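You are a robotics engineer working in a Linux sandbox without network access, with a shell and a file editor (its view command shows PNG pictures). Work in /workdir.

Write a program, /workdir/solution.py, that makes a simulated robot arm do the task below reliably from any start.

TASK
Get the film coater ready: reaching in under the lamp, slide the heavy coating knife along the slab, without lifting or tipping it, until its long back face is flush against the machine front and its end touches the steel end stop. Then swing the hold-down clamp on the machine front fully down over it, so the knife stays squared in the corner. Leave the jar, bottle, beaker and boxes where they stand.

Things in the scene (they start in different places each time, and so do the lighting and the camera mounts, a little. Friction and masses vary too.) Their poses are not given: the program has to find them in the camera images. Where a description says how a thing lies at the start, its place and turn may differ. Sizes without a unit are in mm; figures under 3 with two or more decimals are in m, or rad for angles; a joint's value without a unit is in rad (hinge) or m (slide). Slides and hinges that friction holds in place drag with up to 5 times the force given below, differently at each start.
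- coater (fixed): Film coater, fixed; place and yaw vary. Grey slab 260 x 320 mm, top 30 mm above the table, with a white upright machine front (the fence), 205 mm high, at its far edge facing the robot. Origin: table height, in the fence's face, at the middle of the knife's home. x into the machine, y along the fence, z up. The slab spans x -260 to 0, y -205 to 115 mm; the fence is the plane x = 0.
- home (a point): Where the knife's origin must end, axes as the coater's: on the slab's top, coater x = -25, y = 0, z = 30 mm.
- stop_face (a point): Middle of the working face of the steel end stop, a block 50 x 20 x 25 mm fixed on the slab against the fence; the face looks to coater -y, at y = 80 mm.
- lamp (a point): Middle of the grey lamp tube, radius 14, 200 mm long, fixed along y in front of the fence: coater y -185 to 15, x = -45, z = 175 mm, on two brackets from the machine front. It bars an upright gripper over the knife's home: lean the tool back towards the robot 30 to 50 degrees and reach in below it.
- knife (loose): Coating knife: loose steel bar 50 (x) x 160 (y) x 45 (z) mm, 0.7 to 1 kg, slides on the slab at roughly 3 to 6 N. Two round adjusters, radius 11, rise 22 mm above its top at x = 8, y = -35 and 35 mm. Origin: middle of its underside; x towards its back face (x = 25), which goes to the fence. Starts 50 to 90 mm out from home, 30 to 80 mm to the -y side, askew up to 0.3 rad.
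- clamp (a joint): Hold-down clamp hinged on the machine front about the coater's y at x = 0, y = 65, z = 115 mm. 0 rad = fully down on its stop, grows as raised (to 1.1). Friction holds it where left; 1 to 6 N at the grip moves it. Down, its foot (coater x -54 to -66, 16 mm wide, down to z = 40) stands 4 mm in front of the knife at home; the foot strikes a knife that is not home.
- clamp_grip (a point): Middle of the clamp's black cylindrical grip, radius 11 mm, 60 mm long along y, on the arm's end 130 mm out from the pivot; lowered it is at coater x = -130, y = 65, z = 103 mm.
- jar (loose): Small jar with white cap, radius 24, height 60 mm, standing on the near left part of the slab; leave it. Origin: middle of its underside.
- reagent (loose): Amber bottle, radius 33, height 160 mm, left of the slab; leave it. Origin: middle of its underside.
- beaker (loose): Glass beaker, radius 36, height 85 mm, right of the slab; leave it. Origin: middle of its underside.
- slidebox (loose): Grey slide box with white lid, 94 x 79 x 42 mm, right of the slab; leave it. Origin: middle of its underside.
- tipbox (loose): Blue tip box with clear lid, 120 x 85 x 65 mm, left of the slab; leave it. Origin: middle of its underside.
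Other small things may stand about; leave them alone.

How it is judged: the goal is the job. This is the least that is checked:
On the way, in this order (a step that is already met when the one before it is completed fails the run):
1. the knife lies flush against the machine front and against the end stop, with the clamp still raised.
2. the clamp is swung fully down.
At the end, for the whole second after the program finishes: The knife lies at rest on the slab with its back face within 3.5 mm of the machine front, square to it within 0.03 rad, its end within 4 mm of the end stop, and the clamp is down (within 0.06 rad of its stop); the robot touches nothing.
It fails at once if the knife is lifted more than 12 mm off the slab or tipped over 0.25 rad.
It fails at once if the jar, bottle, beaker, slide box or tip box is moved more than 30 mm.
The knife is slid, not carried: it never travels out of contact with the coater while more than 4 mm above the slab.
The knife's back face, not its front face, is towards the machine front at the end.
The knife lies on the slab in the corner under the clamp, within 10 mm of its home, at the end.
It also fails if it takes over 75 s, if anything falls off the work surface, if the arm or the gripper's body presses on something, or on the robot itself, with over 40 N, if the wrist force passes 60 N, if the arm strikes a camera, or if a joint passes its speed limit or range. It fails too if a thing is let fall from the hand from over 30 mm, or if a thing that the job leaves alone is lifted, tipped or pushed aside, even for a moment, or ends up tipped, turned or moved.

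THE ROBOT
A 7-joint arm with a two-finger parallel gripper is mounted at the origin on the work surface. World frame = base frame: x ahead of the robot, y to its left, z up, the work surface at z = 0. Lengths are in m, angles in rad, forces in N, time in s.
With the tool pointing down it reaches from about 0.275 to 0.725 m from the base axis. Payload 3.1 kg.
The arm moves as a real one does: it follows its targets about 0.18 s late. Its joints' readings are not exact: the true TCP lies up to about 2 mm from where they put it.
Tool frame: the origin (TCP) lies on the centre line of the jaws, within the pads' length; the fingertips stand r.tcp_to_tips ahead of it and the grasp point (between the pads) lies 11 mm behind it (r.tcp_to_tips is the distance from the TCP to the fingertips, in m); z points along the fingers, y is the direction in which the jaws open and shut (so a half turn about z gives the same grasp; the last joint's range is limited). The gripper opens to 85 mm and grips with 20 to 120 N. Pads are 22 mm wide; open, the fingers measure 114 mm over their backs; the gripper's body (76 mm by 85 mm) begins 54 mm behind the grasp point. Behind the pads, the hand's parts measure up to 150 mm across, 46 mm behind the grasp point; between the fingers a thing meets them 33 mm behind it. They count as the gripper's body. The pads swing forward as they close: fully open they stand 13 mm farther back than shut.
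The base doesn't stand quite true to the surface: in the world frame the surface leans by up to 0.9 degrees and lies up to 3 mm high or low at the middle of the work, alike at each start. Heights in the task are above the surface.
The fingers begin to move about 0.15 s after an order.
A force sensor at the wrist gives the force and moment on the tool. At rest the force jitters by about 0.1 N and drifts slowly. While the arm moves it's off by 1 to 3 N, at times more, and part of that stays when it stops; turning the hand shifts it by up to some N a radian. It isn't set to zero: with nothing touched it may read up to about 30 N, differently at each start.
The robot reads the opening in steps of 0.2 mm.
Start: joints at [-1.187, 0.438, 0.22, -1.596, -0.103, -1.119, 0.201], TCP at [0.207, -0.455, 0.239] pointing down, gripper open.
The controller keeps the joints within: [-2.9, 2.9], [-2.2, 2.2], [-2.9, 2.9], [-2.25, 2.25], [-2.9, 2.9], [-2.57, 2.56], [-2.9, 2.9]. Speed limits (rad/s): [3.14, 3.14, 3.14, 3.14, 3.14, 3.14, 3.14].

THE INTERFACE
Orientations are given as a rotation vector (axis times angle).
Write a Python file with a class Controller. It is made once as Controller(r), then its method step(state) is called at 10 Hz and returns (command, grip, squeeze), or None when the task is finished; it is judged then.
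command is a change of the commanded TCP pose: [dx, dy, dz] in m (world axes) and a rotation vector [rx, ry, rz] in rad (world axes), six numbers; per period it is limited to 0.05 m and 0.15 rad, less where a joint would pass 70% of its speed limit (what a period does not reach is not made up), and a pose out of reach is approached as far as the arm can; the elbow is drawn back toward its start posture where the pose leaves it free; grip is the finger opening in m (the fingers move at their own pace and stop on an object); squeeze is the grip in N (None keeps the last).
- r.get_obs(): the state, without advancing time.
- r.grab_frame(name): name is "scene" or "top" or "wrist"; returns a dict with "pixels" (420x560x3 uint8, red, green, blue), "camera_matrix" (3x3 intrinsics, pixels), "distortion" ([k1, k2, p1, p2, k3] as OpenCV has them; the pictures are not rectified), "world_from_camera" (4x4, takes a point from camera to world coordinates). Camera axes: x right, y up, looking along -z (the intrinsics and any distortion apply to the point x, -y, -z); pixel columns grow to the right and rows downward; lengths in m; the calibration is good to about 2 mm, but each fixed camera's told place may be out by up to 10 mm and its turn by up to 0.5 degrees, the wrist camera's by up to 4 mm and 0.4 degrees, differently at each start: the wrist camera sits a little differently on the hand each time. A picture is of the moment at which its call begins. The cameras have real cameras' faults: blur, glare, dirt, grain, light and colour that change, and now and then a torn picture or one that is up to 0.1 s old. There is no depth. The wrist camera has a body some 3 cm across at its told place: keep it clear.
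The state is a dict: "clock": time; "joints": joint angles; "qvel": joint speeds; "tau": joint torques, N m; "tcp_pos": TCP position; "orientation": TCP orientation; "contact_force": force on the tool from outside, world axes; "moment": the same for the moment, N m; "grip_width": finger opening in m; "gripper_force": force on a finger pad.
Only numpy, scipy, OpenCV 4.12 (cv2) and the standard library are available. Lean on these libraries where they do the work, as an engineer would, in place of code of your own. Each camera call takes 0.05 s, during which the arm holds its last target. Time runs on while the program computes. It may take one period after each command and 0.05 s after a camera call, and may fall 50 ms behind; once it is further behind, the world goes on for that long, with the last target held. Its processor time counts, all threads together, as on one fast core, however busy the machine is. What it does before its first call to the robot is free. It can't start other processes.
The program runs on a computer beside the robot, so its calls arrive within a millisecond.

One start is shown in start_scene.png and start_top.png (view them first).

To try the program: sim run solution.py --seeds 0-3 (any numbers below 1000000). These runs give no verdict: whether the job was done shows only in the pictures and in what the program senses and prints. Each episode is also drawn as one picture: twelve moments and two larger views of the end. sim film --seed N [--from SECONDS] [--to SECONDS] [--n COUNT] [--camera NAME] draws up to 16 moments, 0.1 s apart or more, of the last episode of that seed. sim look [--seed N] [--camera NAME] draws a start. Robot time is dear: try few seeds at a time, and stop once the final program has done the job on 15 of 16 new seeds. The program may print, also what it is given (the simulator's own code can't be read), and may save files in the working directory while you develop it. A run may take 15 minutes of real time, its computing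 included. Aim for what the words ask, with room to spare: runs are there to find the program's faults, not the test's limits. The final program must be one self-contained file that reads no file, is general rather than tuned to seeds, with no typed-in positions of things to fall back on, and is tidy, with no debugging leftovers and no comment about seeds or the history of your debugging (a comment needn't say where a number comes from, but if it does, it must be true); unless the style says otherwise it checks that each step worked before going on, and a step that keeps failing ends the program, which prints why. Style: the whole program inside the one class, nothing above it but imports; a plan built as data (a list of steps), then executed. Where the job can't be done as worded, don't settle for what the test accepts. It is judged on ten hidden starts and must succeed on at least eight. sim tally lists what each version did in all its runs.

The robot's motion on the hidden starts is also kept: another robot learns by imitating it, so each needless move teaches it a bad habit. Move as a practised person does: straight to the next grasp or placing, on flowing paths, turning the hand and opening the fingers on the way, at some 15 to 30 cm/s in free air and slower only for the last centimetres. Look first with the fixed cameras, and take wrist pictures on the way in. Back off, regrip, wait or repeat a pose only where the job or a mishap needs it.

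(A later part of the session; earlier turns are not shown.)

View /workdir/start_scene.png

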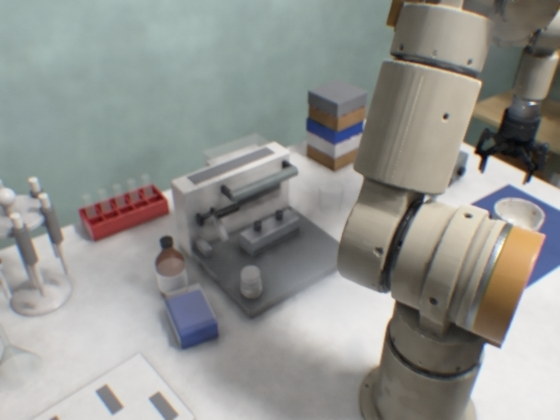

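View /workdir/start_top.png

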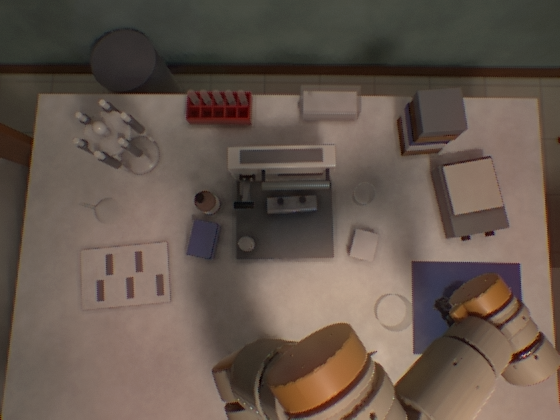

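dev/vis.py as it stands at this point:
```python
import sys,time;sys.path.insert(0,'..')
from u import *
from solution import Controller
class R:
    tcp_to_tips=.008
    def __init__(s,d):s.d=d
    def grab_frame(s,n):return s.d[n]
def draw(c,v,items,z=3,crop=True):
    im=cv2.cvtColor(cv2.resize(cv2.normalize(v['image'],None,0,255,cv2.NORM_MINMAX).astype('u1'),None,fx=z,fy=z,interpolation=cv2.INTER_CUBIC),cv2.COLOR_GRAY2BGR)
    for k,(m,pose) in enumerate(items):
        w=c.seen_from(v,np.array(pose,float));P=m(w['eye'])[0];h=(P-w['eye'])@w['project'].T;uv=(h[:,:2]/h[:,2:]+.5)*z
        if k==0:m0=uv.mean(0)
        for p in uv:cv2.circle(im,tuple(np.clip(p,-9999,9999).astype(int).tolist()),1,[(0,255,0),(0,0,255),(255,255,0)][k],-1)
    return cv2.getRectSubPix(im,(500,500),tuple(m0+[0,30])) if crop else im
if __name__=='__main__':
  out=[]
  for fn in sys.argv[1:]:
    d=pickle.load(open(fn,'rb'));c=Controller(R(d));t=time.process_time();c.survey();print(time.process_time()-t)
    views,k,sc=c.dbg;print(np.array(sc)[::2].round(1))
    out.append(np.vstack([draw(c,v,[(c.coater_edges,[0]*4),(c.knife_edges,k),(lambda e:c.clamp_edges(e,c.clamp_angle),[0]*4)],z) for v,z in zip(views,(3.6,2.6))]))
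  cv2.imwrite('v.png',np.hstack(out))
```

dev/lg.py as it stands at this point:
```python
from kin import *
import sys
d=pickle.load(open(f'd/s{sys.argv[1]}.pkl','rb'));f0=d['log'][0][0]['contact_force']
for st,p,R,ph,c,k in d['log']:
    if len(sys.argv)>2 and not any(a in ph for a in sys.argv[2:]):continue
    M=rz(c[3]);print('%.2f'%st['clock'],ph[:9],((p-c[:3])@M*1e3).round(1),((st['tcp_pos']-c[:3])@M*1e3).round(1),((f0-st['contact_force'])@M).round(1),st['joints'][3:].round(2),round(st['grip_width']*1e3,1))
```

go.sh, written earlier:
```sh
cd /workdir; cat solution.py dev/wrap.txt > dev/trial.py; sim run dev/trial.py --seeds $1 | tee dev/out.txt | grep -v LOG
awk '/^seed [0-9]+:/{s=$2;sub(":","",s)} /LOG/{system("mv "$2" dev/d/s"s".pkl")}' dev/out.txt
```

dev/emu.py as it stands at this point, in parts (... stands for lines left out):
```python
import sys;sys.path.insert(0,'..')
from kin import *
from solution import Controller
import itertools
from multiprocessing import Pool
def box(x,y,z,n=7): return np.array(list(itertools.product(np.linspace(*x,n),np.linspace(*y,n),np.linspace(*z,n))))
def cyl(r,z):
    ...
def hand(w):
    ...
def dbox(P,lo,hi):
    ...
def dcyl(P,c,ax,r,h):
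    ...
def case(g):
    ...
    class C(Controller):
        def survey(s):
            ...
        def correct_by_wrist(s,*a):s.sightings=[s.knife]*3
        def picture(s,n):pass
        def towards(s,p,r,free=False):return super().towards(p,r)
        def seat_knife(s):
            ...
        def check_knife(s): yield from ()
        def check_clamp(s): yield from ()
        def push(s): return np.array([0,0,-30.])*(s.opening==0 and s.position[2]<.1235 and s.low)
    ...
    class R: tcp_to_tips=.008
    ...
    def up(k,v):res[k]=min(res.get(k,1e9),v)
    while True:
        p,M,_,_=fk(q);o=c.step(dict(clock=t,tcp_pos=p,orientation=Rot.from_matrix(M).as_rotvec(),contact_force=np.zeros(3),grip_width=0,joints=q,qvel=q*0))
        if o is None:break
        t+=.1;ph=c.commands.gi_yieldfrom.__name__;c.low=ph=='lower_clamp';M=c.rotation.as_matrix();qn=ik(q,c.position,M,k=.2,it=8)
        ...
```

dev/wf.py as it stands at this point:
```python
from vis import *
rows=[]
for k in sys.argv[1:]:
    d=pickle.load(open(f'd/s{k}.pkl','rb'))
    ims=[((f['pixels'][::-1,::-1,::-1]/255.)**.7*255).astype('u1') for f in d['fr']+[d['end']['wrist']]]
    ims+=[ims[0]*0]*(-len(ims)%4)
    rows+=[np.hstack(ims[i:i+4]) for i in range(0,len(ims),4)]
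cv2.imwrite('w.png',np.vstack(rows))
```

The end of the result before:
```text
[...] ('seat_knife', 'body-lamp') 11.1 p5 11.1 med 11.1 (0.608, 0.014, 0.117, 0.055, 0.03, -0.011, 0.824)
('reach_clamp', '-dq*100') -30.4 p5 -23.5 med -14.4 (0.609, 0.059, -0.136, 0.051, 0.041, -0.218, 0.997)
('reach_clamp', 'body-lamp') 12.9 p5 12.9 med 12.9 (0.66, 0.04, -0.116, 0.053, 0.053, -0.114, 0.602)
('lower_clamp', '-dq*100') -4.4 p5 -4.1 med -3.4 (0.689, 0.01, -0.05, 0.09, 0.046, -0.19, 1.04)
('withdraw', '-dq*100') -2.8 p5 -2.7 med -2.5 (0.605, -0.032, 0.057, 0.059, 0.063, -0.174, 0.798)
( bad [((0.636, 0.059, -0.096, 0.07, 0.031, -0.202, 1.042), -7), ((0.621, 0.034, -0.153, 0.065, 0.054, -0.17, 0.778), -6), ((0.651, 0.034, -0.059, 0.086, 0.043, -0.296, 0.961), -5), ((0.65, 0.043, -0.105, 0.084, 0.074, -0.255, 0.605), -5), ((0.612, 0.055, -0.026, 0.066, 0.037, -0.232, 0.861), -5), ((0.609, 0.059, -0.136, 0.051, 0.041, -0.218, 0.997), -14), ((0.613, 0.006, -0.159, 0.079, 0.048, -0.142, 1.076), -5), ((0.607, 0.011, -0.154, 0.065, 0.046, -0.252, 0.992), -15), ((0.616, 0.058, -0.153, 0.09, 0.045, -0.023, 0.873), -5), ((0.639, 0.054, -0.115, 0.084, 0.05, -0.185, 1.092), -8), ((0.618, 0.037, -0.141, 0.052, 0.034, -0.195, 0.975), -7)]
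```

```bash
cd /workdir/dev; python3 - <<'E'
w=open('wrap.txt').read()
w=w.replace("        if o is None:\n","        n = sum(l[3] == 'reach_clamp' for l in s.log)\n        if s.log[-1][3] == 'reach_clamp' and n == 7: s.r.grab_frame('wrist')\n        if o is None:\n")
open('wrap.txt','w').write(w)
E
cat > ends.py <<'E'
from vis import *
cols=[]
for k in sys.argv[1:]:
    d=pickle.load(open(f'd/s{k}.pkl','rb'))
    def g(a):a=a[...,::-1]/255.;return (a**np.clip(np.log(.5)/np.log(np.median(a)+1e-3),.4,2)*255).astype('u1')
    a=g(d['fr'][-1]['pixels'][::-1,::-1][:300,:420]);b=g(d['end']['wrist']['pixels'][::-1,::-1][:300,140:])
    c=d['log'][-1][4];uv=proj(d['scene'],c[:3]+[-.05,0,.08])[0];s=g(cv2.resize(cv2.getRectSubPix(d['end']['scene']['pixels'],(140,100),tuple(uv)),None,fx=3,fy=3,interpolation=cv2.INTER_CUBIC))
    cols.append(cv2.putText(np.vstack([a,b,s]),k,(5,290),0,1,(0,0,255),2))
cols+=[cols[0]*0]*(-len(cols)%4)
cv2.imwrite('e.png',np.vstack([np.hstack(cols[i:i+4]) for i in range(0,len(cols),4)]))
E
sh go.sh 4-9 | grep -v drawn; python3 ends.py 4 5 6 7 8 9; python3 lg.py 5 | tail -n +22
```

View /workdir/dev/e.png

```text
seed 4: ran (16.32 s, 0.12 s of it while the program computed)
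  peaks (forces smoothed over 0.04 s; joint_speed as a share of its limit): {'wrist_N': 35.32, 'joint_speed': 0.56}
  printed:
    coater top [ 0.668   0.068   0.     -0.1207] 0.90365154
    coater scene [ 0.6674  0.0674  0.     -0.113 ] 0.8756962
    clamp 0.8 0.8470998
    knife [-0.089  -0.061   0.03   -0.2148] 0.7969842 [ 0.5722  0.0175  0.03   -0.3316]
    sight [ 0.5785  0.0182  0.0259 -0.2958] 0.7080193
    sight [ 0.5784  0.0181  0.0266 -0.3003] 0.8024014
    sight [ 0.5787  0.0183  0.0266 -0.2981] 0.72720194
    sight [ 0.5784  0.0188  0.0263 -0.3025] 0.7034233
    miss [ 1.8953 -2.2766  1.4609] [ 8.7828 17.7529  0.6096] [ 0.5968 -3.1019  2.2303]
    stop 0.0008206982501395149 -0.01289456463462028 5.7608293053537825 [ -4.0735   7.6211 -20.1638]
    The knife is in its corner and the clamp is down.
seed 5: ran (15.62 s, 0.12 s of it while the program computed)
  peaks (forces smoothed over 0.04 s; joint_speed as a share of its limit): {'wrist_N': 27.01, 'joint_speed': 0.55}
  printed:
    coater top [ 0.659   0.033   0.     -0.0774] 0.8140246
    coater scene [ 0.6665  0.0336  0.     -0.0445] 0.8532458
    clamp 0.9500000000000001 0.7773573
    knife [-0.113  -0.062   0.03   -0.2625] 0.7727405 [ 0.5462 -0.0217  0.03   -0.3234]
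    sight [ 0.5431 -0.0158  0.0255 -0.3279] 0.67037547
    sight [ 0.5432 -0.0161  0.0259 -0.3324] 0.6496414
    sight [ 0.5433 -0.016   0.0262 -0.3257] 0.7201456
    sight [ 0.5448 -0.0153  0.0244 -0.3234] 0.7556335
    miss [ 3.0984 -3.1338 -2.4803] [ 7.4487 15.6824 -0.9536] [ 0.3828 -3.553   4.5327]
    stop 0.00034597202632784263 -0.019022359582423178 3.9263269081879937 [ -7.7766   5.1864 -11.6625]
    The knife is in its corner and the clamp is down.
seed 6: ran (14.0 s, 0.2 s of it while the program computed)
  peaks (forces smoothed over 0.04 s; joint_speed as a share of its limit): {'wrist_N': 38.23, 'joint_speed': 0.41}
  printed:
    coater top [ 0.66   -0.022   0.     -0.0279] 0.9558097
    coater scene [ 0.6838 -0.0182  0.     -0.0414] 0.6947508
    clamp 0.7000000000000001 0.7282467
    knife [-0.076  -0.049   0.03   -0.0954] 0.71439004 [ 0.5942 -0.0665  0.03   -0.1301]
    sight [ 0.5833 -0.0624  0.0315 -0.1301] 0.81679875
    sight [ 0.5836 -0.0624  0.0315 -0.1256] 0.8188793
    sight [ 0.5935 -0.0566  0.0251 -0.1278] 0.64683634
    sight [ 0.583  -0.0627  0.033  -0.1234] 0.6954996
    miss [ 1.5369 -2.7137 -1.0476] [ 7.7073 16.0587  4.8476] [ 0.5394 -3.3344  3.3064]
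    stop -0.002555209663065605 -0.04966133432143766 4.908490334253715 [  4.861    1.3185 -10.9001]
    The knife is in its corner and the clamp is down.
seed 7: ran (14.19 s, 0.19 s of it while the program computed)
  peaks (forces smoothed over 0.04 s; joint_speed as a share of its limit): {'wrist_N': 31.4, 'joint_speed': 0.43}
  printed:
    coater top [ 0.658   0.006   0.     -0.0743] 0.7638222
    coater scene [ 0.6424  0.011   0.     -0.0724] 0.95576614
    clamp 0.875 0.52702117
    knife [-0.102 -0.036  0.03   0.179] 0.66980565 [ 0.5458 -0.0199  0.03    0.1056]
    sight [ 0.5522 -0.015   0.0289  0.128 ] 0.7963952
    sight [ 0.5513 -0.0159  0.03    0.128 ] 0.6814847
    sight [ 0.5549 -0.0127  0.0253  0.1325] 0.70914936
    sight [ 0.55   -0.0177  0.0319  0.1325] 0.6137989
    miss [ 2.1869 -2.6781 -1.9363] [11.2373 18.6999  2.8474] [ 0.3521 -3.4745  3.2876]
    stop -0.0006290427561301548 -0.025150154530226076 2.4085237304406286 [  0.9575   1.2972 -13.2627]
    The knife is in its corner and the clamp is down.
seed 8: ran (13.84 s, 0.14 s of it while the program computed)
  peaks (forces smoothed over 0.04 s; joint_speed as a share of its limit): {'wrist_N': 35.75, 'joint_speed': 0.4}
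  printed:
    coater top [0.641  0.027  0.     0.0867] 0.9770878
    coater scene [0.6597 0.0245 0.     0.0964] 0.80516446
    clamp 0.875 0.7790663
    knife [-0.082  -0.06    0.03   -0.0835] 0.7837506 [ 0.5742 -0.0415  0.03    0.008 ]
    sight [ 0.5652 -0.0329  0.0319  0.0259] 0.4544474
    sight [ 0.567  -0.0286  0.0307  0.0214] 0.56499034
    sight [ 0.5683 -0.0282  0.03    0.0304] 0.5632841
    sight [ 0.5674 -0.0292  0.0311  0.0259] 0.61120594
    miss [-2.4768 -1.0616 -1.3327] [ 6.2069 15.4067  2.9273] [ 0.8742 -3.8105  3.6785]
    stop -0.0018622836950801386 -0.03740574442583187 1.836393612302059 [ 2.3732  0.5981 -7.0524]
    The knife is in its corner and the clamp is down.
seed 9: ran (15.32 s, 4.38 s of it while the program computed)
  peaks (forces smoothed over 0.04 s; joint_speed as a share of its limit): {'wrist_N': 60.13, 'joint_speed': 0.36}
  printed:
    coater top [ 0.721  -0.018   0.      0.0743] 0.8939536
    coater scene [ 0.7079 -0.0155  0.      0.082 ] 0.774292
    clamp 0.9750000000000001 0.8287221
    knife [-0.085  -0.036   0.03    0.2506] 0.88256013 [ 0.6325 -0.0593  0.03    0.3287]
    sight [ 0.6259 -0.0571  0.0281  0.3556] 0.98625934
    sight [ 0.6254 -0.0572  0.0289  0.3556] 0.9198831
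    sight [ 0.627  -0.0545  0.0251  0.3556] 0.8723842
    sight [ 0.6255 -0.0582  0.0304  0.36  ] 0.7953969
    Attempt 1 to slide the knife home failed: the knife did not come to rest against the end stop.
    sight [ 0.658  -0.0172  0.0311  0.4361] 0.9234926
    sight [ 0.658  -0.0176  0.0311  0.4316] 0.9241965
    sight [ 0.6586 -0.0168  0.0304  0.4406] 0.8253203
    sight [ 0.6575 -0.0176  0.0307  0.4316] 0.8514487
    sight [ 0.657  -0.0171  0.0266  0.4629] 0.73296046
    Attempt 2 to slide the knife home failed: the knife did not come to rest against the end stop.
    sight [ 0.6565 -0.0064  0.0309  0.4808] 0.95348656
    sight [ 0.6565 -0.0067  0.0309  0.4808] 0.9652276
    sight [ 0.657  -0.0063  0.0302  0.4853] 0.8718824
    sight [ 0.6556 -0.0073  0.0306  0.4697] 0.8202759
    sight [ 0.6553 -0.0059  0.0294  0.4898] 0.64778364
    Attempt 3 to slide the knife home failed: the knife did not come to rest against the end stop.
    Stopped: could not slide the knife home.
6 run
2.32 reach_kni [-225.3 -161.4  144.2] [-250.1 -201.6  178.9] [ 0.7  1.  -0.1] [-2.05  0.76 -0.67  1.6 ] 85.1
2.42 reach_kni [-219.9 -154.5  136.3] [-240.  -187.5  169.3] [0.9 1.4 0.6] [-2.12  0.92 -0.55  1.57] 85.1
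2.52 reach_kni [-214.9 -148.7  128.8] [-230.7 -173.6  159.3] [-0.4 -0.2 -0.1] [-2.17  1.05 -0.46  1.51] 85.1
2.62 reach_kni [-209.7 -142.9  120.7] [-224.5 -164.3  148.2] [-0.3 -0.2 -0.2] [-2.19  1.14 -0.4   1.46] 85.1
2.72 reach_kni [-202.  -140.   114.5] [-213.8 -162.2  141.6] [ 0.1  0.1 -0.1] [-2.2   1.22 -0.37  1.4 ] 85.1
2.87 reach_kni [-199.  -134.4  106.5] [-207.7 -153.9  129.5] [0.5 0.4 0.3] [-2.2   1.31 -0.33  1.31] 85.1
2.97 reach_kni [-195.5 -129.9   99.1] [-204.9 -148.3  122.4] [-0.6  0.8 -0.5] [-2.2   1.39 -0.32  1.23] 85.1
3.12 reach_kni [-190.8 -125.4   90.9] [-201.2 -138.7  111. ] [ 0.5  1.  -0. ] [-2.21  1.51 -0.31  1.11] 85.1
3.22 reach_kni [-185.1 -121.    81.9] [-200.  -133.1  104. ] [-0.7  0.4 -0.9] [-2.21  1.58 -0.31  1.03] 85.1
3.37 reach_kni [-178.7 -116.8   72.6] [-197.3 -127.6   92.4] [ 0.3  0.2 -0.5] [-2.2   1.68 -0.32  0.93] 85.1
3.47 reach_kni [-172.6 -113.4   64.7] [-192.1 -123.9   85.9] [1.  0.6 0.1] [-2.18  1.74 -0.33  0.87] 85.1
3.62 reach_kni [-167.  -110.6   58.2] [-184.1 -118.4   74.7] [0.7 0.4 0.3] [-2.15  1.81 -0.35  0.82] 85.1
3.72 reach_kni [-161.6 -108.3   53. ] [-178.9 -115.2   68.5] [-0.2 -0.1  0.1] [-2.14  1.84 -0.37  0.79] 85.1
3.82 reach_kni [-156.4 -106.4   49.1] [-173.  -112.5   62. ] [-0.   0.5  0.6] [-2.12  1.86 -0.38  0.78] 85.1
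3.92 reach_kni [-153.9 -105.7   47.8] [-167.2 -109.8   56.1] [-0.1  0.5  0.6] [-2.09  1.88 -0.4   0.78] 85.1
4.02 slide_kni [-146.7 -101.6   47.8] [-161.2 -107.2   51.4] [-0.7  0.   0.1] [-2.07  1.89 -0.41  0.79] 85.1
4.12 slide_kni [-138.5  -96.9   47.7] [-156.5 -105.7   48. ] [0.3 0.3 0.1] [-2.05  1.89 -0.42  0.8 ] 85.1
4.22 slide_kni [-130.2  -92.3   47.6] [-151.  -103.4   46.4] [-0.1  0.7 -0.2] [-2.04  1.89 -0.42  0.82] 85.1
4.32 slide_kni [-121.5  -88.7   47.5] [-143.3  -99.3   46.1] [ 1.8  4.1 -0.9] [-2.02  1.91 -0.43  0.82] 85.1
4.42 slide_kni [-112.6  -85.4   47.4] [-135.4  -94.9   45.8] [ 0.3  1.3 -2. ] [-2.    1.93 -0.46  0.82] 85.1
4.52 slide_kni [-103.9  -81.9   47.3] [-127.7  -90.4   44.8] [ 1.9  1.1 -1. ] [-1.99  1.94 -0.48  0.81] 85.1
4.62 slide_kni [-95.2 -78.2  47.3] [-118.5  -86.8   44.5] [ 0.4 -0.  -0.7] [-1.96  1.91 -0.5   0.81] 85.1
4.72 slide_kni [-86.6 -74.2  47.2] [-110.4  -84.9   44.2] [ 1.9  2.5 -1.9] [-1.93  1.87 -0.52  0.82] 85.1
4.82 slide_kni [-78.2 -70.   47.2] [-101.5  -79.    44.2] [ 1.6  0.7 -0.2] [-1.9   1.82 -0.53  0.84] 85.1
4.92 slide_kni [-69.8 -65.5  47.2] [-93.  -74.9  44.1] [ 1.9  1.3 -1.3] [-1.87  1.78 -0.53  0.87] 85.1
5.02 slide_kni [-62.3 -61.4  47.2] [-84.5 -70.4  44.2] [1.2 1.3 0.3] [-1.84  1.73 -0.53  0.9 ] 85.1
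5.12 slide_kni [-56.7 -58.1  47.2] [-76.3 -64.5  44.6] [0.5 0.1 1.2] [-1.82  1.69 -0.53  0.93] 85.1
5.22 slide_kni [-52.7 -55.8  47.1] [-68.6 -60.7  44.4] [0.9 1.2 0.1] [-1.79  1.65 -0.52  0.96] 85.1
5.32 slide_kni [-49.8 -54.   47.1] [-62.  -58.1  44.3] [ 1.2  1.1 -0.7] [-1.77  1.62 -0.51  0.99] 85.1
5.42 slide_kni [-47.5 -52.6  47.1] [-56.7 -55.4  44.4] [ 0.7  1.3 -0.4] [-1.76  1.6  -0.49  1.01] 85.1
5.52 slide_kni [-46.3 -51.8  47.1] [-52.8 -52.7  44.3] [ 1.3  1.4 -1.4] [-1.75  1.59 -0.48  1.02] 85.1
5.62 slide_kni [-45.1 -51.1  47.1] [-50.1 -51.3  44. ] [ 1.6  1.3 -2.4] [-1.75  1.58 -0.47  1.04] 85.1
5.72 slide_kni [-43.9 -50.3  47.1] [-48.4 -50.7  43.3] [ 1.9  1.  -2.8] [-1.75  1.57 -0.46  1.05] 85.1
5.82 seat_knif [-43.1 -50.1  47.3] [-47.2 -50.3  42.5] [ 2.   1.6 -3.1] [-1.74  1.56 -0.45  1.05] 85.1
5.92 seat_knif [-42.3 -49.9  47.5] [-46.2 -49.8  41.8] [ 2.   1.5 -2.7] [-1.74  1.55 -0.45  1.06] 85.1
6.02 seat_knif [-41.5 -49.7  47.4] [-45.  -49.5  42.3] [1.2 0.6 1.3] [-1.74  1.55 -0.44  1.06] 85.1
6.12 seat_knif [-40.7 -49.5  47.3] [-43.8 -49.3  43.2] [1.7 0.3 1.9] [-1.74  1.54 -0.43  1.07] 85.1
6.22 seat_knif [-39.9 -49.2  47.3] [-42.6 -49.   43.9] [2.2 0.3 1.6] [-1.74  1.53 -0.43  1.07] 85.1
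6.32 seat_knif [-39.1 -49.   47.2] [-41.6 -48.8  44.2] [2.9 0.1 1.9] [-1.74  1.53 -0.42  1.08] 85.1
6.42 seat_knif [-38.3 -48.7  47.2] [-40.7 -48.6  44.3] [ 3.4 -0.1  1.5] [-1.74  1.52 -0.42  1.08] 85.1
6.52 seat_knif [-37.5 -48.4  47.1] [-39.9 -48.3  44.3] [ 4.3 -0.1  1.1] [-1.74  1.52 -0.41  1.08] 85.1
6.62 seat_knif [-36.7 -48.2  47.1] [-39.  -48.   44.3] [ 4.8 -0.1  0.9] [-1.74  1.51 -0.4   1.09] 85.1
6.72 seat_knif [-35.9 -47.9  47.1] [-38.2 -47.8  44.3] [5.3 0.1 0.3] [-1.74  1.51 -0.4   1.09] 85.1
6.82 seat_knif [-35.1 -47.6  47.1] [-37.4 -47.5  44.3] [ 6.1  0.  -0.3] [-1.74  1.5  -0.39  1.1 ] 85.1
6.92 seat_knif [-34.3 -47.4  47.2] [-36.7 -47.3  44.3] [ 6.8  0.1 -0.4] [-1.74  1.5  -0.39  1.1 ] 85.1
7.02 seat_knif [-33.6 -47.1  47.2] [-36.  -47.1  44.2] [ 6.7  0.2 -0.4] [-1.74  1.49 -0.38  1.11] 85.1
7.12 seat_knif [-33.  -46.9  47.3] [-35.4 -46.9  44.2] [ 8.   0.6 -1. ] [-1.74  1.49 -0.38  1.11] 85.1
7.22 seat_knif [-32.5 -46.7  47.5] [-34.9 -46.8  44.1] [10.9  1.5 -3. ] [-1.74  1.48 -0.37  1.12] 85.1
7.32 seat_knif [-33.  -45.9  47.7] [-34.7 -46.8  44. ] [14.1  2.  -5. ] [-1.74  1.47 -0.37  1.12] 85.1
7.42 seat_knif [-33.7 -45.1  48.1] [-34.5 -46.7  44. ] [19.5  2.9 -6.3] [-1.74  1.47 -0.37  1.12] 85.1
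7.52 seat_knif [-34.5 -44.3  48.4] [-34.2 -46.7  44.1] [25.9  3.3 -5.6] [-1.74  1.47 -0.36  1.12] 85.1
7.62 seat_knif [-35.3 -43.5  48.5] [-34.2 -46.7  44.2] [24.1  4.  -2.4] [-1.75  1.46 -0.36  1.12] 85.1
7.72 seat_knif [-35.9 -42.7  48.4] [-34.4 -46.7  44.3] [17.4  3.8  2.9] [-1.75  1.47 -0.35  1.12] 85.1
7.82 seat_knif [-36.3 -41.9  48.2] [-34.6 -46.5  44.6] [12.8  3.7  4.7] [-1.75  1.47 -0.35  1.12] 85.1
7.92 seat_knif [-36.6 -41.1  47.9] [-34.6 -45.9  45. ] [10.5  4.   4.9] [-1.75  1.47 -0.34  1.11] 85.1
8.02 seat_knif [-36.8 -40.3  47.7] [-34.7 -45.8  45. ] [8.6 5.1 5.2] [-1.76  1.47 -0.34  1.11] 85.1
8.12 seat_knif [-37.  -39.5  47.5] [-34.7 -45.8  45. ] [8.1 6.9 4.3] [-1.76  1.48 -0.33  1.1 ] 85.1
8.22 seat_knif [-37.1 -38.7  47.4] [-34.7 -45.7  44.9] [8.5 8.5 2.6] [-1.76  1.48 -0.33  1.1 ] 85.1
8.32 seat_knif [-37.3 -37.9  47.4] [-34.7 -45.7  44.9] [8.6 9.9 1. ] [-1.76  1.49 -0.33  1.09] 85.1
8.42 seat_knif [-37.5 -37.1  47.3] [-34.7 -45.6  44.8] [ 8.5 11.4  0.5] [-1.77  1.49 -0.32  1.09] 85.1
8.52 seat_knif [-37.7 -36.4  47.4] [-34.7 -45.5  44.7] [ 8.3 13.  -0. ] [-1.77  1.49 -0.32  1.08] 85.1
8.62 seat_knif [-37.8 -35.9  47.4] [-34.7 -45.5  44.7] [ 7.9 14.4 -0.4] [-1.77  1.5  -0.32  1.08] 85.1
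8.72 reach_cla [-44.6 -34.6  49.3] [-37.9 -42.3  44.7] [ 7.3 15.9 -0.6] [-1.77  1.5  -0.32  1.08] 85.1
8.82 reach_cla [-51.9 -37.8  53.5] [-38.  -42.3  44.8] [ 5.4 16.7  0.4] [-1.77  1.5  -0.31  1.07] 85.1
8.92 reach_cla [-61.3 -41.3  59.7] [-39.2 -42.5  45.9] [-0.7 12.3  4.1] [-1.78  1.5  -0.32  1.07] 85.1
9.02 reach_cla [-70.9 -44.1  67.2] [-43.  -43.2  48.7] [-1.7 10.7  4.2] [-1.79  1.51 -0.32  1.07] 85.1
9.12 reach_cla [-82.  -46.6  77.7] [-50.  -44.3  53.9] [-0.8  7.1  3.1] [-1.81  1.49 -0.33  1.09] 85.1
9.22 reach_cla [-94.1 -47.9  92.3] [-59.1 -46.6  60.9] [0.3 0.2 0.5] [-1.82  1.44 -0.34  1.14] 85.1
9.32 reach_cla [-108.1  -47.   115.9] [-68.9 -49.3  69.9] [-0.3  0.1  0.1] [-1.83  1.36 -0.36  1.24] 85.1
9.47 reach_cla [-117.6  -43.   141.2] [-84.6 -49.9  86.6] [-0.5  0.3  0.9] [-1.83  1.2  -0.41  1.43] 85.1
9.57 reach_cla [-122.5  -36.2  167.3] [-97.5 -47.  100. ] [0.5 0.7 0.8] [-1.81  1.07 -0.47  1.59] 79.5
9.67 reach_cla [-122.6  -26.7  193. ] [-106.6  -42.2  122.3] [ 0.1  1.3 -0.3] [-1.77  0.92 -0.56  1.76] 65.9
9.77 reach_cla [-118.1  -14.6  217.1] [-113.5  -35.2  147.6] [-0.3  1.7 -0.6] [-1.71  0.78 -0.67  1.91] 51.2
9.87 reach_cla [-108.9    0.3  238.2] [-117.2  -27.5  173.1] [ 0.4  0.3 -0.5] [-1.65  0.67 -0.79  2.04] 35.7
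9.97 reach_cla [-96.6  16.4 253.3] [-116.9  -19.4  197.5] [ 0.5 -0.  -0.1] [-1.58  0.57 -0.89  2.14] 19.7
10.07 reach_cla [-83.3  32.1 261.3] [-112.2  -11.2  220.2] [ 0.2  1.4 -1.3] [-1.51  0.51 -0.96  2.21] 4.2
10.17 reach_cla [-71.1  46.1 262.3] [-103.5    2.1  238.7] [ 0.4  0.4 -1.3] [-1.45  0.46 -1.02  2.28] 0.0
10.27 reach_cla [-61.9  57.2 257.6] [-92.5  16.3 252.2] [0.2 0.9 1. ] [-1.4   0.42 -1.06  2.33] 0.0
10.37 reach_cla [-57.   64.4 249.5] [-79.9  30.6 262.3] [ 0.1  0.4 -1.8] [-1.36  0.4  -1.07  2.38] 0.0
10.47 reach_cla [-55.9  67.7 241.7] [-70.2  43.7 262.2] [-1.  -0.5 -0.5] [-1.33  0.37 -1.08  2.42] 0.0
10.57 reach_cla [-56.   68.2 239.6] [-65.8  54.3 256. ] [ 0.2  0.2 -0.8] [-1.32  0.36 -1.07  2.44] 0.0
10.67 lower_cla [-63.4  68.2 235.2] [-61.9  62.  247. ] [-0.3 -0.6  0.9] [-1.32  0.34 -1.05  2.46] 0.0
10.77 lower_cla [-71.4  68.2 229.6] [-59.   66.4 242. ] [-1.6 -0.  -0.2] [-1.32  0.34 -1.04  2.47] 0.0
10.87 lower_cla [-78.9  68.2 223.4] [-62.9  69.3 235.2] [-0.9  0.2 -0.6] [-1.35  0.33 -1.02  2.47] 0.0
10.97 lower_cla [-86.   68.2 216.7] [-69.9  70.1 227.6] [-2.9  1.2 -7.5] [-1.38  0.33 -1.    2.47] -0.0
11.07 lower_cla [-92.5  68.2 209.5] [-76.1  70.2 222.9] [-4.1  1.5 -5.8] [-1.41  0.33 -0.97  2.46] -0.0
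11.17 lower_cla [-98.5  68.2 201.7] [-82.8  70.4 217. ] [-5.4  2.3 -4. ] [-1.45  0.34 -0.94  2.45] -0.0
11.27 lower_cla [-103.8   68.2  193.6] [-89.4  70.3 210.2] [-6.3  1.7 -2.7] [-1.48  0.34 -0.92  2.44] -0.0
11.37 lower_cla [-108.6   68.2  185.1] [-95.3  70.3 203.1] [-7.5  2.  -2. ] [-1.52  0.35 -0.89  2.43] -0.0
11.47 lower_cla [-112.7   68.2  176.3] [-100.6   70.3  195.5] [-8.5  1.9 -2.3] [-1.55  0.35 -0.86  2.42] -0.0
11.57 lower_cla [-116.1   68.2  167.2] [-105.3   70.3  187.6] [-9.9  1.9 -1.6] [-1.58  0.36 -0.83  2.41] -0.0
11.67 lower_cla [-118.8   68.2  157.8] [-108.9   70.3  180.5] [-11.2   1.5  -2.2] [-1.6   0.36 -0.8   2.4 ] -0.0
11.77 lower_cla [-120.8   68.2  148.6] [-111.6   70.3  174.1] [-10.6   2.   -2.7] [-1.62  0.37 -0.78  2.39] -0.0
11.87 lower_cla [-121.8   68.2  141.6] [-114.6   70.3  165.7] [-10.6   2.5  -3.6] [-1.65  0.37 -0.75  2.38] -0.0
11.97 lower_cla [-122.3   68.2  136.9] [-117.1   70.3  156.5] [-10.4   2.   -4.2] [-1.66  0.37 -0.72  2.37] -0.0
12.07 lower_cla [-122.5   68.2  133.7] [-118.6   70.3  148.4] [-11.    1.8  -4.1] [-1.68  0.37 -0.7   2.36] -0.0
12.17 lower_cla [-122.6   68.2  131.5] [-119.4   70.3  142.3] [-11.3   2.1  -4.9] [-1.69  0.37 -0.69  2.36] -0.0
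12.27 lower_cla [-122.7   68.2  130.2] [-119.8   70.3  137.9] [-11.5   2.6  -5.4] [-1.69  0.37 -0.67  2.36] -0.0
12.37 lower_cla [-122.7   68.2  129. ] [-120.    70.4  134.8] [-11.3   4.3  -5.4] [-1.7   0.37 -0.66  2.36] -0.0
12.47 lower_cla [-122.7   68.2  128.2] [-120.5   70.7  132.7] [-10.2   4.5  -5.4] [-1.7   0.37 -0.66  2.36] -0.0
12.57 lower_cla [-122.7   68.2  127.4] [-120.5   70.7  131.1] [-10.    4.5  -5.6] [-1.71  0.37 -0.65  2.36] -0.0
12.67 lower_cla [-122.8   68.2  126.6] [-120.6   70.7  130. ] [-9.9  4.8 -5.8] [-1.71  0.37 -0.65  2.36] -0.0
12.77 lower_cla [-122.8   68.2  125.8] [-120.6   70.7  129.1] [-9.8  4.6 -6.1] [-1.71  0.36 -0.65  2.36] -0.0
12.87 lower_cla [-122.7   68.2  125. ] [-120.6   70.7  128.3] [-9.9  4.4 -6. ] [-1.72  0.36 -0.64  2.36] -0.0
12.97 lower_cla [-122.7   68.2  124.2] [-120.6   70.7  127.5] [-9.7  4.6 -6. ] [-1.72  0.36 -0.64  2.36] -0.0
13.07 lower_cla [-122.7   68.2  123.4] [-120.6   70.7  126.7] [-9.7  4.5 -6.1] [-1.72  0.36 -0.64  2.36] -0.0
13.17 lower_cla [-122.7   68.2  122.6] [-120.5   70.7  125.9] [-9.6  4.3 -6. ] [-1.72  0.35 -0.64  2.36] -0.0
13.27 withdraw [-123.4   67.5  125.4] [-120.4   70.6  125.4] [ -7.8   5.  -12.3] [-1.72  0.35 -0.63  2.37] -0.0
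13.37 withdraw [-125.5   65.3  133.9] [-120.4   70.7  125.2] [ -6.4   5.7 -19. ] [-1.73  0.35 -0.63  2.37] -0.0
13.47 withdraw [-128.4   62.5  145.2] [-120.4   70.6  125.1] [ -7.4   4.5 -23.2] [-1.73  0.35 -0.63  2.37] -0.0
13.57 withdraw [-130.5   60.4  153.9] [-122.8   70.2  126.6] [-6.8 -0.1 -2.6] [-1.73  0.35 -0.64  2.37] -0.0
13.67 withdraw [-132.    58.9  159.7] [-130.8   68.6  132.6] [0.6 0.2 0.9] [-1.74  0.35 -0.66  2.38] 0.0
13.77 withdraw [-132.7   58.2  162.6] [-132.2   65.3  143.1] [-0.3  0.6 -0.2] [-1.74  0.34 -0.68  2.38] 0.0
13.87 withdraw [-132.7   58.2  162.6] [-133.4   62.6  151.7] [ 0.   0.7 -0.6] [-1.74  0.34 -0.69  2.38] 0.0
13.97 withdraw [-132.7   58.2  162.6] [-134.9   61.   156.5] [-0.1  0.5 -0.7] [-1.74  0.34 -0.7   2.39] 0.0
14.07 withdraw [-132.7   58.2  162.6] [-135.7   60.2  158.4] [-0.   0.6 -0. ] [-1.74  0.34 -0.71  2.39] 0.0
14.17 end [-132.7   58.2  162.6] [-136.3   60.   158.8] [ 0.   0.3 -0.1] [-1.75  0.34 -0.71  2.39] 0.0
```

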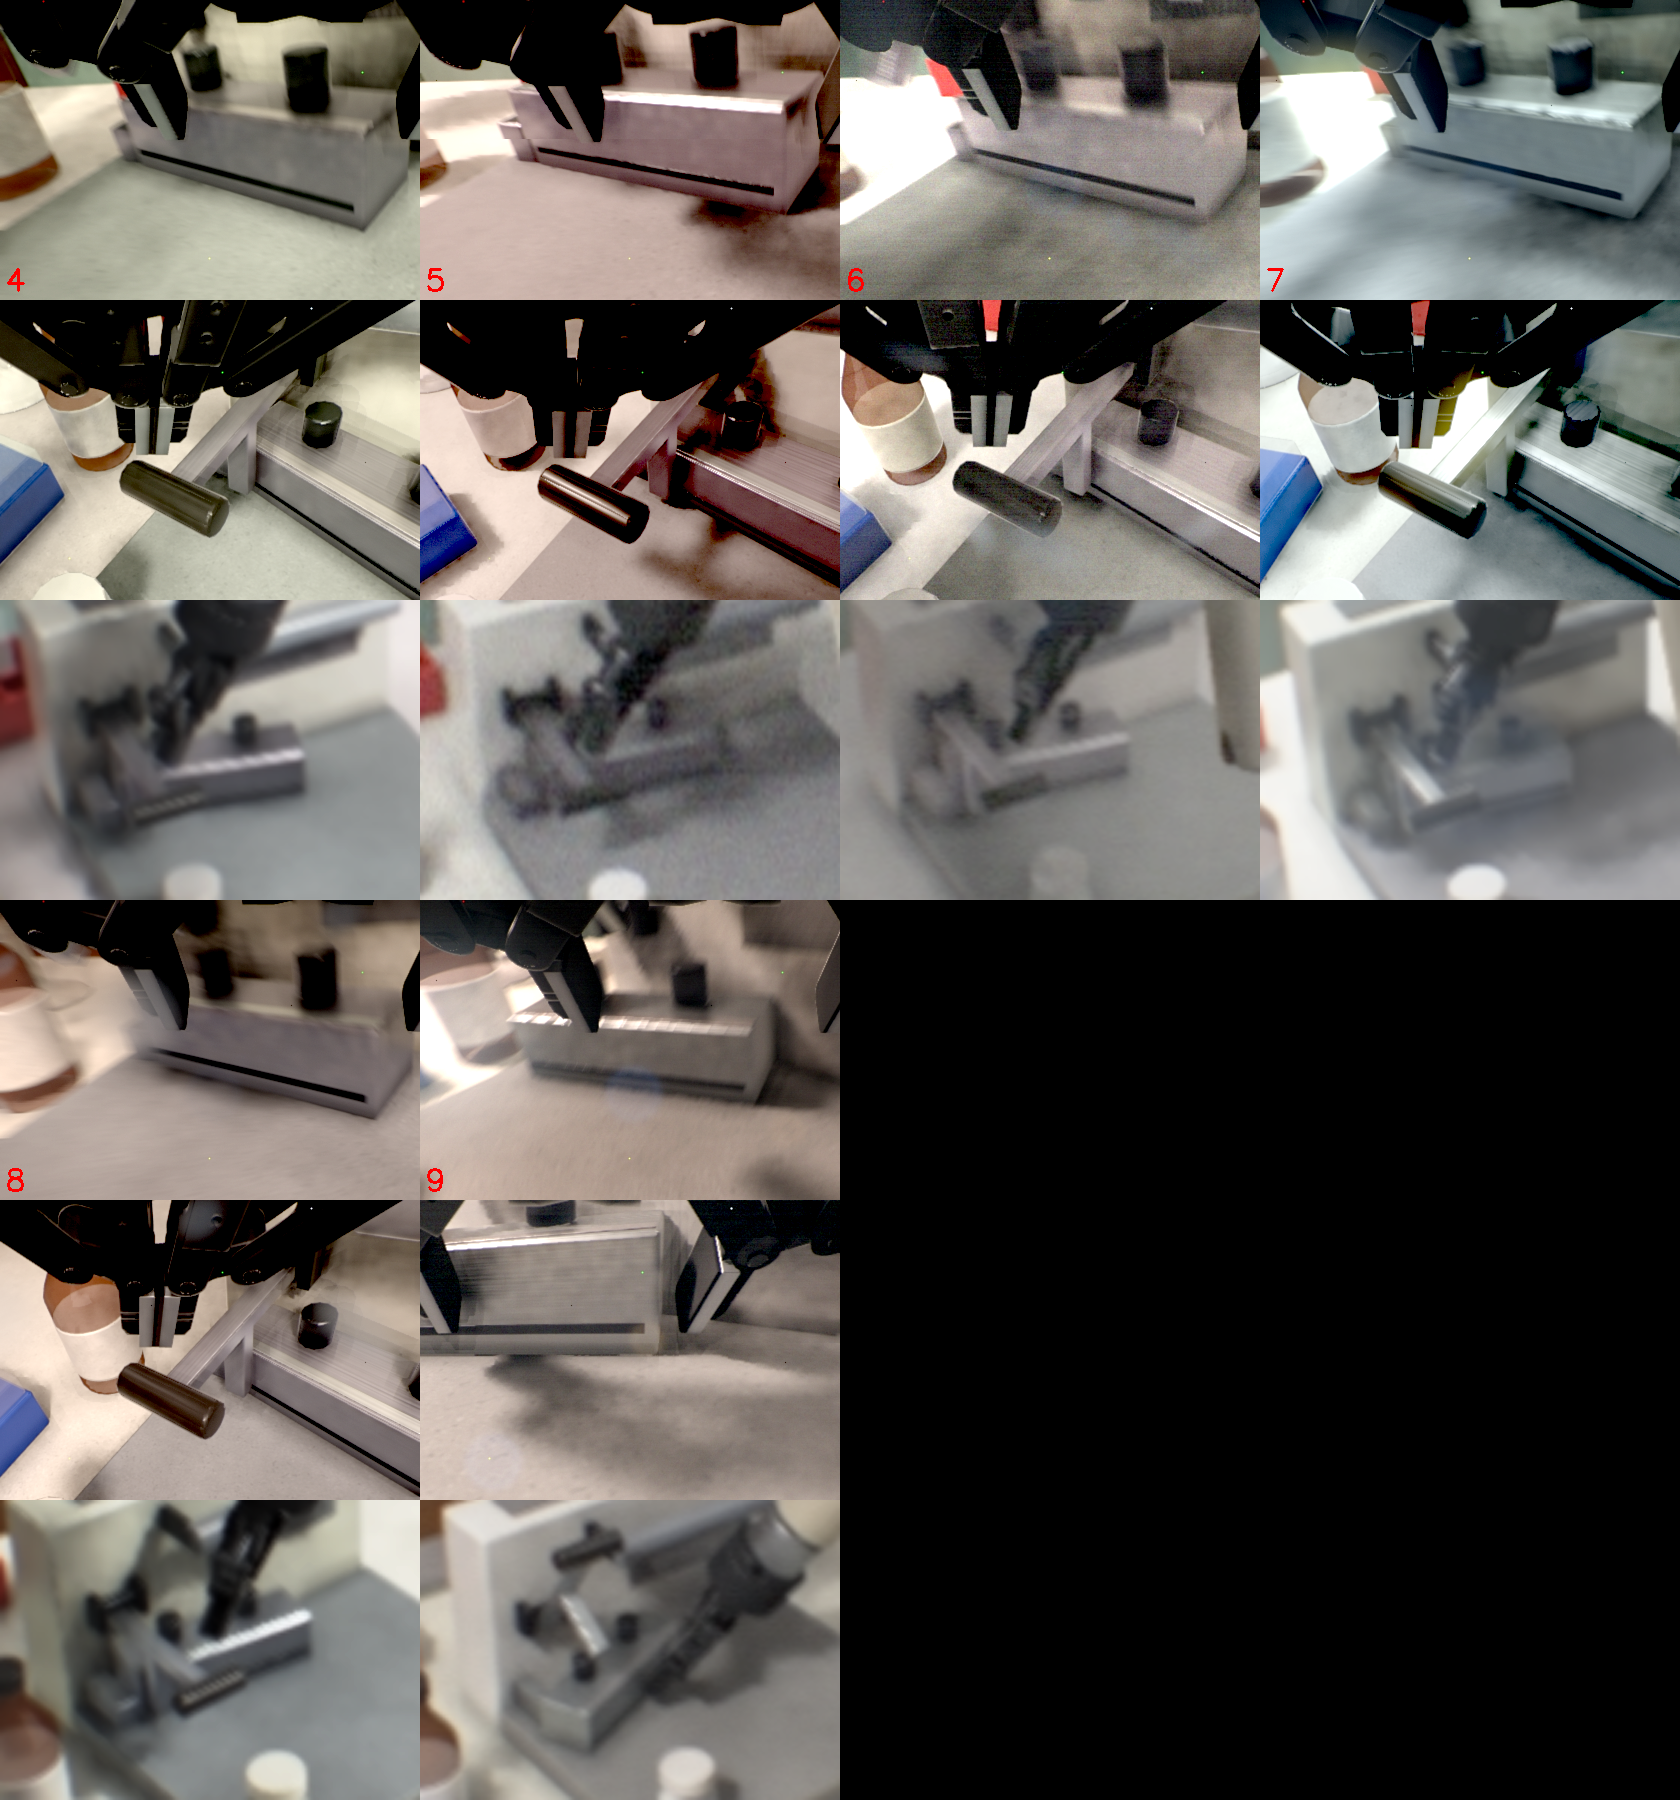

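```bash
cd /workdir/dev; python3 lg.py 9 | sed -n '22,75p'; cd ..; sim film --seed 9 --from 3.1 --to 4.6 --n 16 --camera wrist
```

```text
2.42 reach_kni [-129.  -144.9  112.3] [-159.1 -182.2  156.7] [0.2 0.2 0.2] [-1.39  0.39 -1.02  1.64] 85.1
2.58 reach_kni [-123.6 -135.3   98.7] [-143.5 -165.1  135.3] [ 0.4 -0.1  0.1] [-1.41  0.4  -0.95  1.66] 85.1
2.73 reach_kni [-119.1 -127.1   87.1] [-133.7 -152.1  118.9] [ 0.1 -0.6 -0. ] [-1.43  0.4  -0.9   1.66] 85.1
2.83 reach_kni [-115.  -120.    77.3] [-128.2 -144.5  108. ] [ 0.5  0.6 -0.3] [-1.43  0.4  -0.87  1.66] 85.1
2.98 reach_kni [-111.4 -113.6   68.5] [-122.1 -129.2   90.1] [ 0.6 -0.6  0.4] [-1.45  0.4  -0.84  1.66] 85.1
3.12 reach_kni [-107.9 -108.2   61.4] [-117.6 -121.8   78.3] [ 0.5 -0.4  0.4] [-1.45  0.4  -0.8   1.67] 85.1
3.23 reach_kni [-104.5 -103.2   55.5] [-114.5 -117.9   71.9] [0.3 0.6 0.2] [-1.46  0.39 -0.79  1.67] 85.1
3.33 reach_kni [-101.   -98.7   51. ] [-111.  -112.3   64.7] [ 0.6  0.4 -0.1] [-1.46  0.39 -0.77  1.68] 85.1
3.42 reach_kni [-97.4 -94.5  47.8] [-107.6 -106.5   58.1] [0.3 0.  0.8] [-1.46  0.39 -0.75  1.68] 85.1
3.52 slide_kni [-93.4 -87.4  47.8] [-104.2 -101.5   52.8] [0.6 0.5 0.5] [-1.46  0.38 -0.74  1.69] 85.1
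3.62 slide_kni [-88.5 -79.6  47.7] [-100.7  -97.1   49.1] [0.7 0.  0.4] [-1.46  0.38 -0.73  1.7 ] 85.1
3.73 slide_kni [-82.9 -72.2  47.6] [-96.5 -91.7  47.6] [0.9 0.8 0.6] [-1.47  0.37 -0.72  1.7 ] 85.1
3.83 slide_kni [-76.9 -65.2  47.4] [-91.8 -85.5  47. ] [ 0.5  1.2 -0.2] [-1.47  0.37 -0.7   1.71] 85.1
3.92 slide_kni [-69.3 -59.9  47.2] [-85.4 -77.4  46.7] [ 0.7  3.2 -2.1] [-1.49  0.39 -0.67  1.71] 85.1
4.03 slide_kni [-62.2 -56.5  47.2] [-79.4 -64.7  43.2] [-0.2  0.6 -0.5] [-1.53  0.45 -0.61  1.7 ] 85.1
4.12 slide_kni [-56.8 -54.4  47.2] [-74.9 -57.2  41.7] [ 1.4  1.1 -0.6] [-1.58  0.52 -0.52  1.69] 85.1
4.22 slide_kni [-52.8 -53.1  47.2] [-69.  -52.6  41.8] [ 1.3  0.3 -0.1] [-1.62  0.57 -0.45  1.69] 85.1
4.33 slide_kni [-49.9 -52.1  47.1] [-63.7 -51.8  41.8] [ 1.8 -1.  -0.1] [-1.64  0.6  -0.41  1.7 ] 85.1
4.42 slide_kni [-47.7 -51.5  47.1] [-59.1 -52.8  41.9] [1.8 0.1 0.6] [-1.64  0.61 -0.38  1.71] 85.1
4.53 slide_kni [-46.  -51.   47.1] [-56.7 -52.5  42.1] [15.3  5.5 -2.1] [-1.64  0.61 -0.37  1.72] 85.1
4.62 seat_knif [-46.8 -50.2  47.7] [-56.5 -52.4  41.8] [ 28.9  10.7 -10.5] [-1.64  0.61 -0.37  1.72] 85.1
4.72 review_kn [-49.1 -51.1  49.3] [-56.5 -52.4  41.6] [ 37.1  13.8 -16.3] [-1.64  0.61 -0.36  1.73] 85.1
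4.83 review_kn [-56.1 -54.1  54.3] [-56.4 -52.3  41.5] [ 42.2  14.8 -18.6] [-1.65  0.61 -0.36  1.73] 85.1
4.92 review_kn [-67.6 -59.   62.5] [-56.5 -52.2  42.1] [33.8 17.2 -3.3] [-1.65  0.6  -0.36  1.73] 85.1
5.03 review_kn [-81.5 -65.   72.4] [-57.9 -48.3  45.5] [11.9  3.1  6.1] [-1.66  0.61 -0.36  1.74] 85.1
5.12 review_kn [-93.2 -70.   80.8] [-60.3 -50.3  54.4] [-0.7 -0.2 -0. ] [-1.68  0.61 -0.35  1.73] 85.1
5.22 review_kn [-102.6  -74.    87.5] [-71.  -57.6  63.8] [0.1 0.1 0.4] [-1.71  0.62 -0.36  1.71] 85.1
5.33 review_kn [-109.6  -77.1   92.5] [-83.5 -64.8  72.7] [0.3 0.8 0.5] [-1.74  0.63 -0.37  1.7 ] 85.1
5.42 review_kn [-114.4  -79.1   96. ] [-94.5 -70.1  80.8] [0.  0.4 0.2] [-1.77  0.64 -0.39  1.68] 85.1
5.53 review_kn [-116.8  -80.2   97.7] [-103.4  -74.6   87.2] [ 1.   0.4 -0.7] [-1.79  0.65 -0.4   1.67] 85.1
5.62 review_kn [-116.8  -80.2   97.7] [-110.   -77.5   91.7] [ 0.8  0.4 -0.3] [-1.8   0.66 -0.4   1.66] 85.1
5.72 review_kn [-116.8  -80.2   97.7] [-114.2  -79.1   94.5] [0.4 1.  0.1] [-1.81  0.66 -0.41  1.65] 85.1
5.83 review_kn [-116.8  -80.2   97.7] [-116.   -79.6   95.7] [0.4 0.4 0.3] [-1.81  0.66 -0.41  1.65] 85.1
5.92 reach_kni [-113.8  -81.3   98.9] [-116.6  -79.3   96.1] [0.6 0.3 0.4] [-1.81  0.67 -0.42  1.64] 85.1
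8.47 reach_kni [-105.3  -84.1  101.8] [-117.4  -79.4   96.5] [0.2 0.3 0.4] [-1.82  0.67 -0.42  1.64] 85.1
8.62 reach_kni [-91.  -88.  103.8] [-118.3  -81.    96.8] [ 1.4 -0.6  1. ] [-1.81  0.66 -0.43  1.65] 85.1
8.72 reach_kni [-81.4 -88.6 101.2] [-112.1  -86.   101.8] [ 1.8 -0.2 -0.1] [-1.78  0.63 -0.45  1.68] 85.1
8.87 reach_kni [-74.  -85.4  93.2] [-94.4 -89.2 107.2] [-0.1  0.9  0.2] [-1.67  0.53 -0.55  1.74] 85.1
9.02 reach_kni [-69.5 -80.3  82.8] [-82.5 -88.6 105.3] [ 0.4  0.1 -0.1] [-1.56  0.41 -0.67  1.79] 85.1
9.12 reach_kni [-66.5 -75.2  73.9] [-78.1 -89.1  99.7] [1.4 1.1 0. ] [-1.48  0.34 -0.74  1.8 ] 85.1
9.27 reach_kni [-64.2 -70.5  66. ] [-71.7 -84.4  87. ] [ 4.2 -0.2  1.3] [-1.42  0.26 -0.8   1.81] 85.1
9.37 reach_kni [-62.1 -66.   59.5] [-69.4 -81.   79.2] [-0.4  0.8  0.2] [-1.4   0.24 -0.8   1.82] 85.1
9.47 reach_kni [-59.9 -61.8  54.1] [-67.8 -73.4  70.8] [0.7 0.6 1. ] [-1.4   0.23 -0.8   1.82] 85.1
9.57 reach_kni [-57.1 -57.7  50.5] [-64.4 -67.8  63. ] [0.5 0.5 0.4] [-1.4   0.23 -0.78  1.82] 85.1
9.67 slide_kni [-53.3 -50.6  50.4] [-61.5 -63.   56.7] [0.3 0.4 0.5] [-1.39  0.22 -0.77  1.83] 85.1
9.77 slide_kni [-49.5 -44.4  50.3] [-58.4 -58.8  52.2] [0.5 0.4 0.2] [-1.39  0.22 -0.76  1.83] 85.1
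9.87 slide_kni [-47.8 -40.6  49.8] [-54.6 -53.5  50.1] [ 0.6  0.7 -0.2] [-1.39  0.22 -0.75  1.83] 85.1
9.97 slide_kni [-49.  -40.8  49.2] [-47.9 -49.   50.6] [-0.3  0.4  0.3] [-1.39  0.23 -0.73  1.83] 85.1
10.07 slide_kni [-49.1 -43.2  48.5] [-45.2 -41.8  48.1] [ 14.    9.1 -13.7] [-1.43  0.26 -0.68  1.83] 85.1
10.17 review_kn [-51.4 -44.2  50.1] [-48.  -38.4  44.8] [ 29.9  18.2 -28.1] [-1.49  0.33 -0.59  1.82] 85.1
10.27 review_kn [-58.4 -47.2  55. ] [-50.9 -40.1  44.6] [ 39.4  20.5 -36. ] [-1.57  0.41 -0.49  1.81] 85.1
10.37 review_kn [-69.9 -52.1  63.3] [-53.  -41.2  45. ] [ 28.6  14.8 -19.1] [-1.62  0.45 -0.43  1.81] 85.1
10.47 review_kn [-83.8 -58.1  73.2] [-54.8 -41.2  47.2] [4.9 1.8 5.4] [-1.64  0.47 -0.4   1.8 ] 85.1
10.57 review_kn [-95.5 -63.1  81.5] [-59.6 -42.   54.9] [-0.2 -1.2  0.3] [-1.67  0.49 -0.4   1.79] 85.1
picture: /workdir/pics/part_0_9.png
```

View /workdir/pics/part_0_9.png

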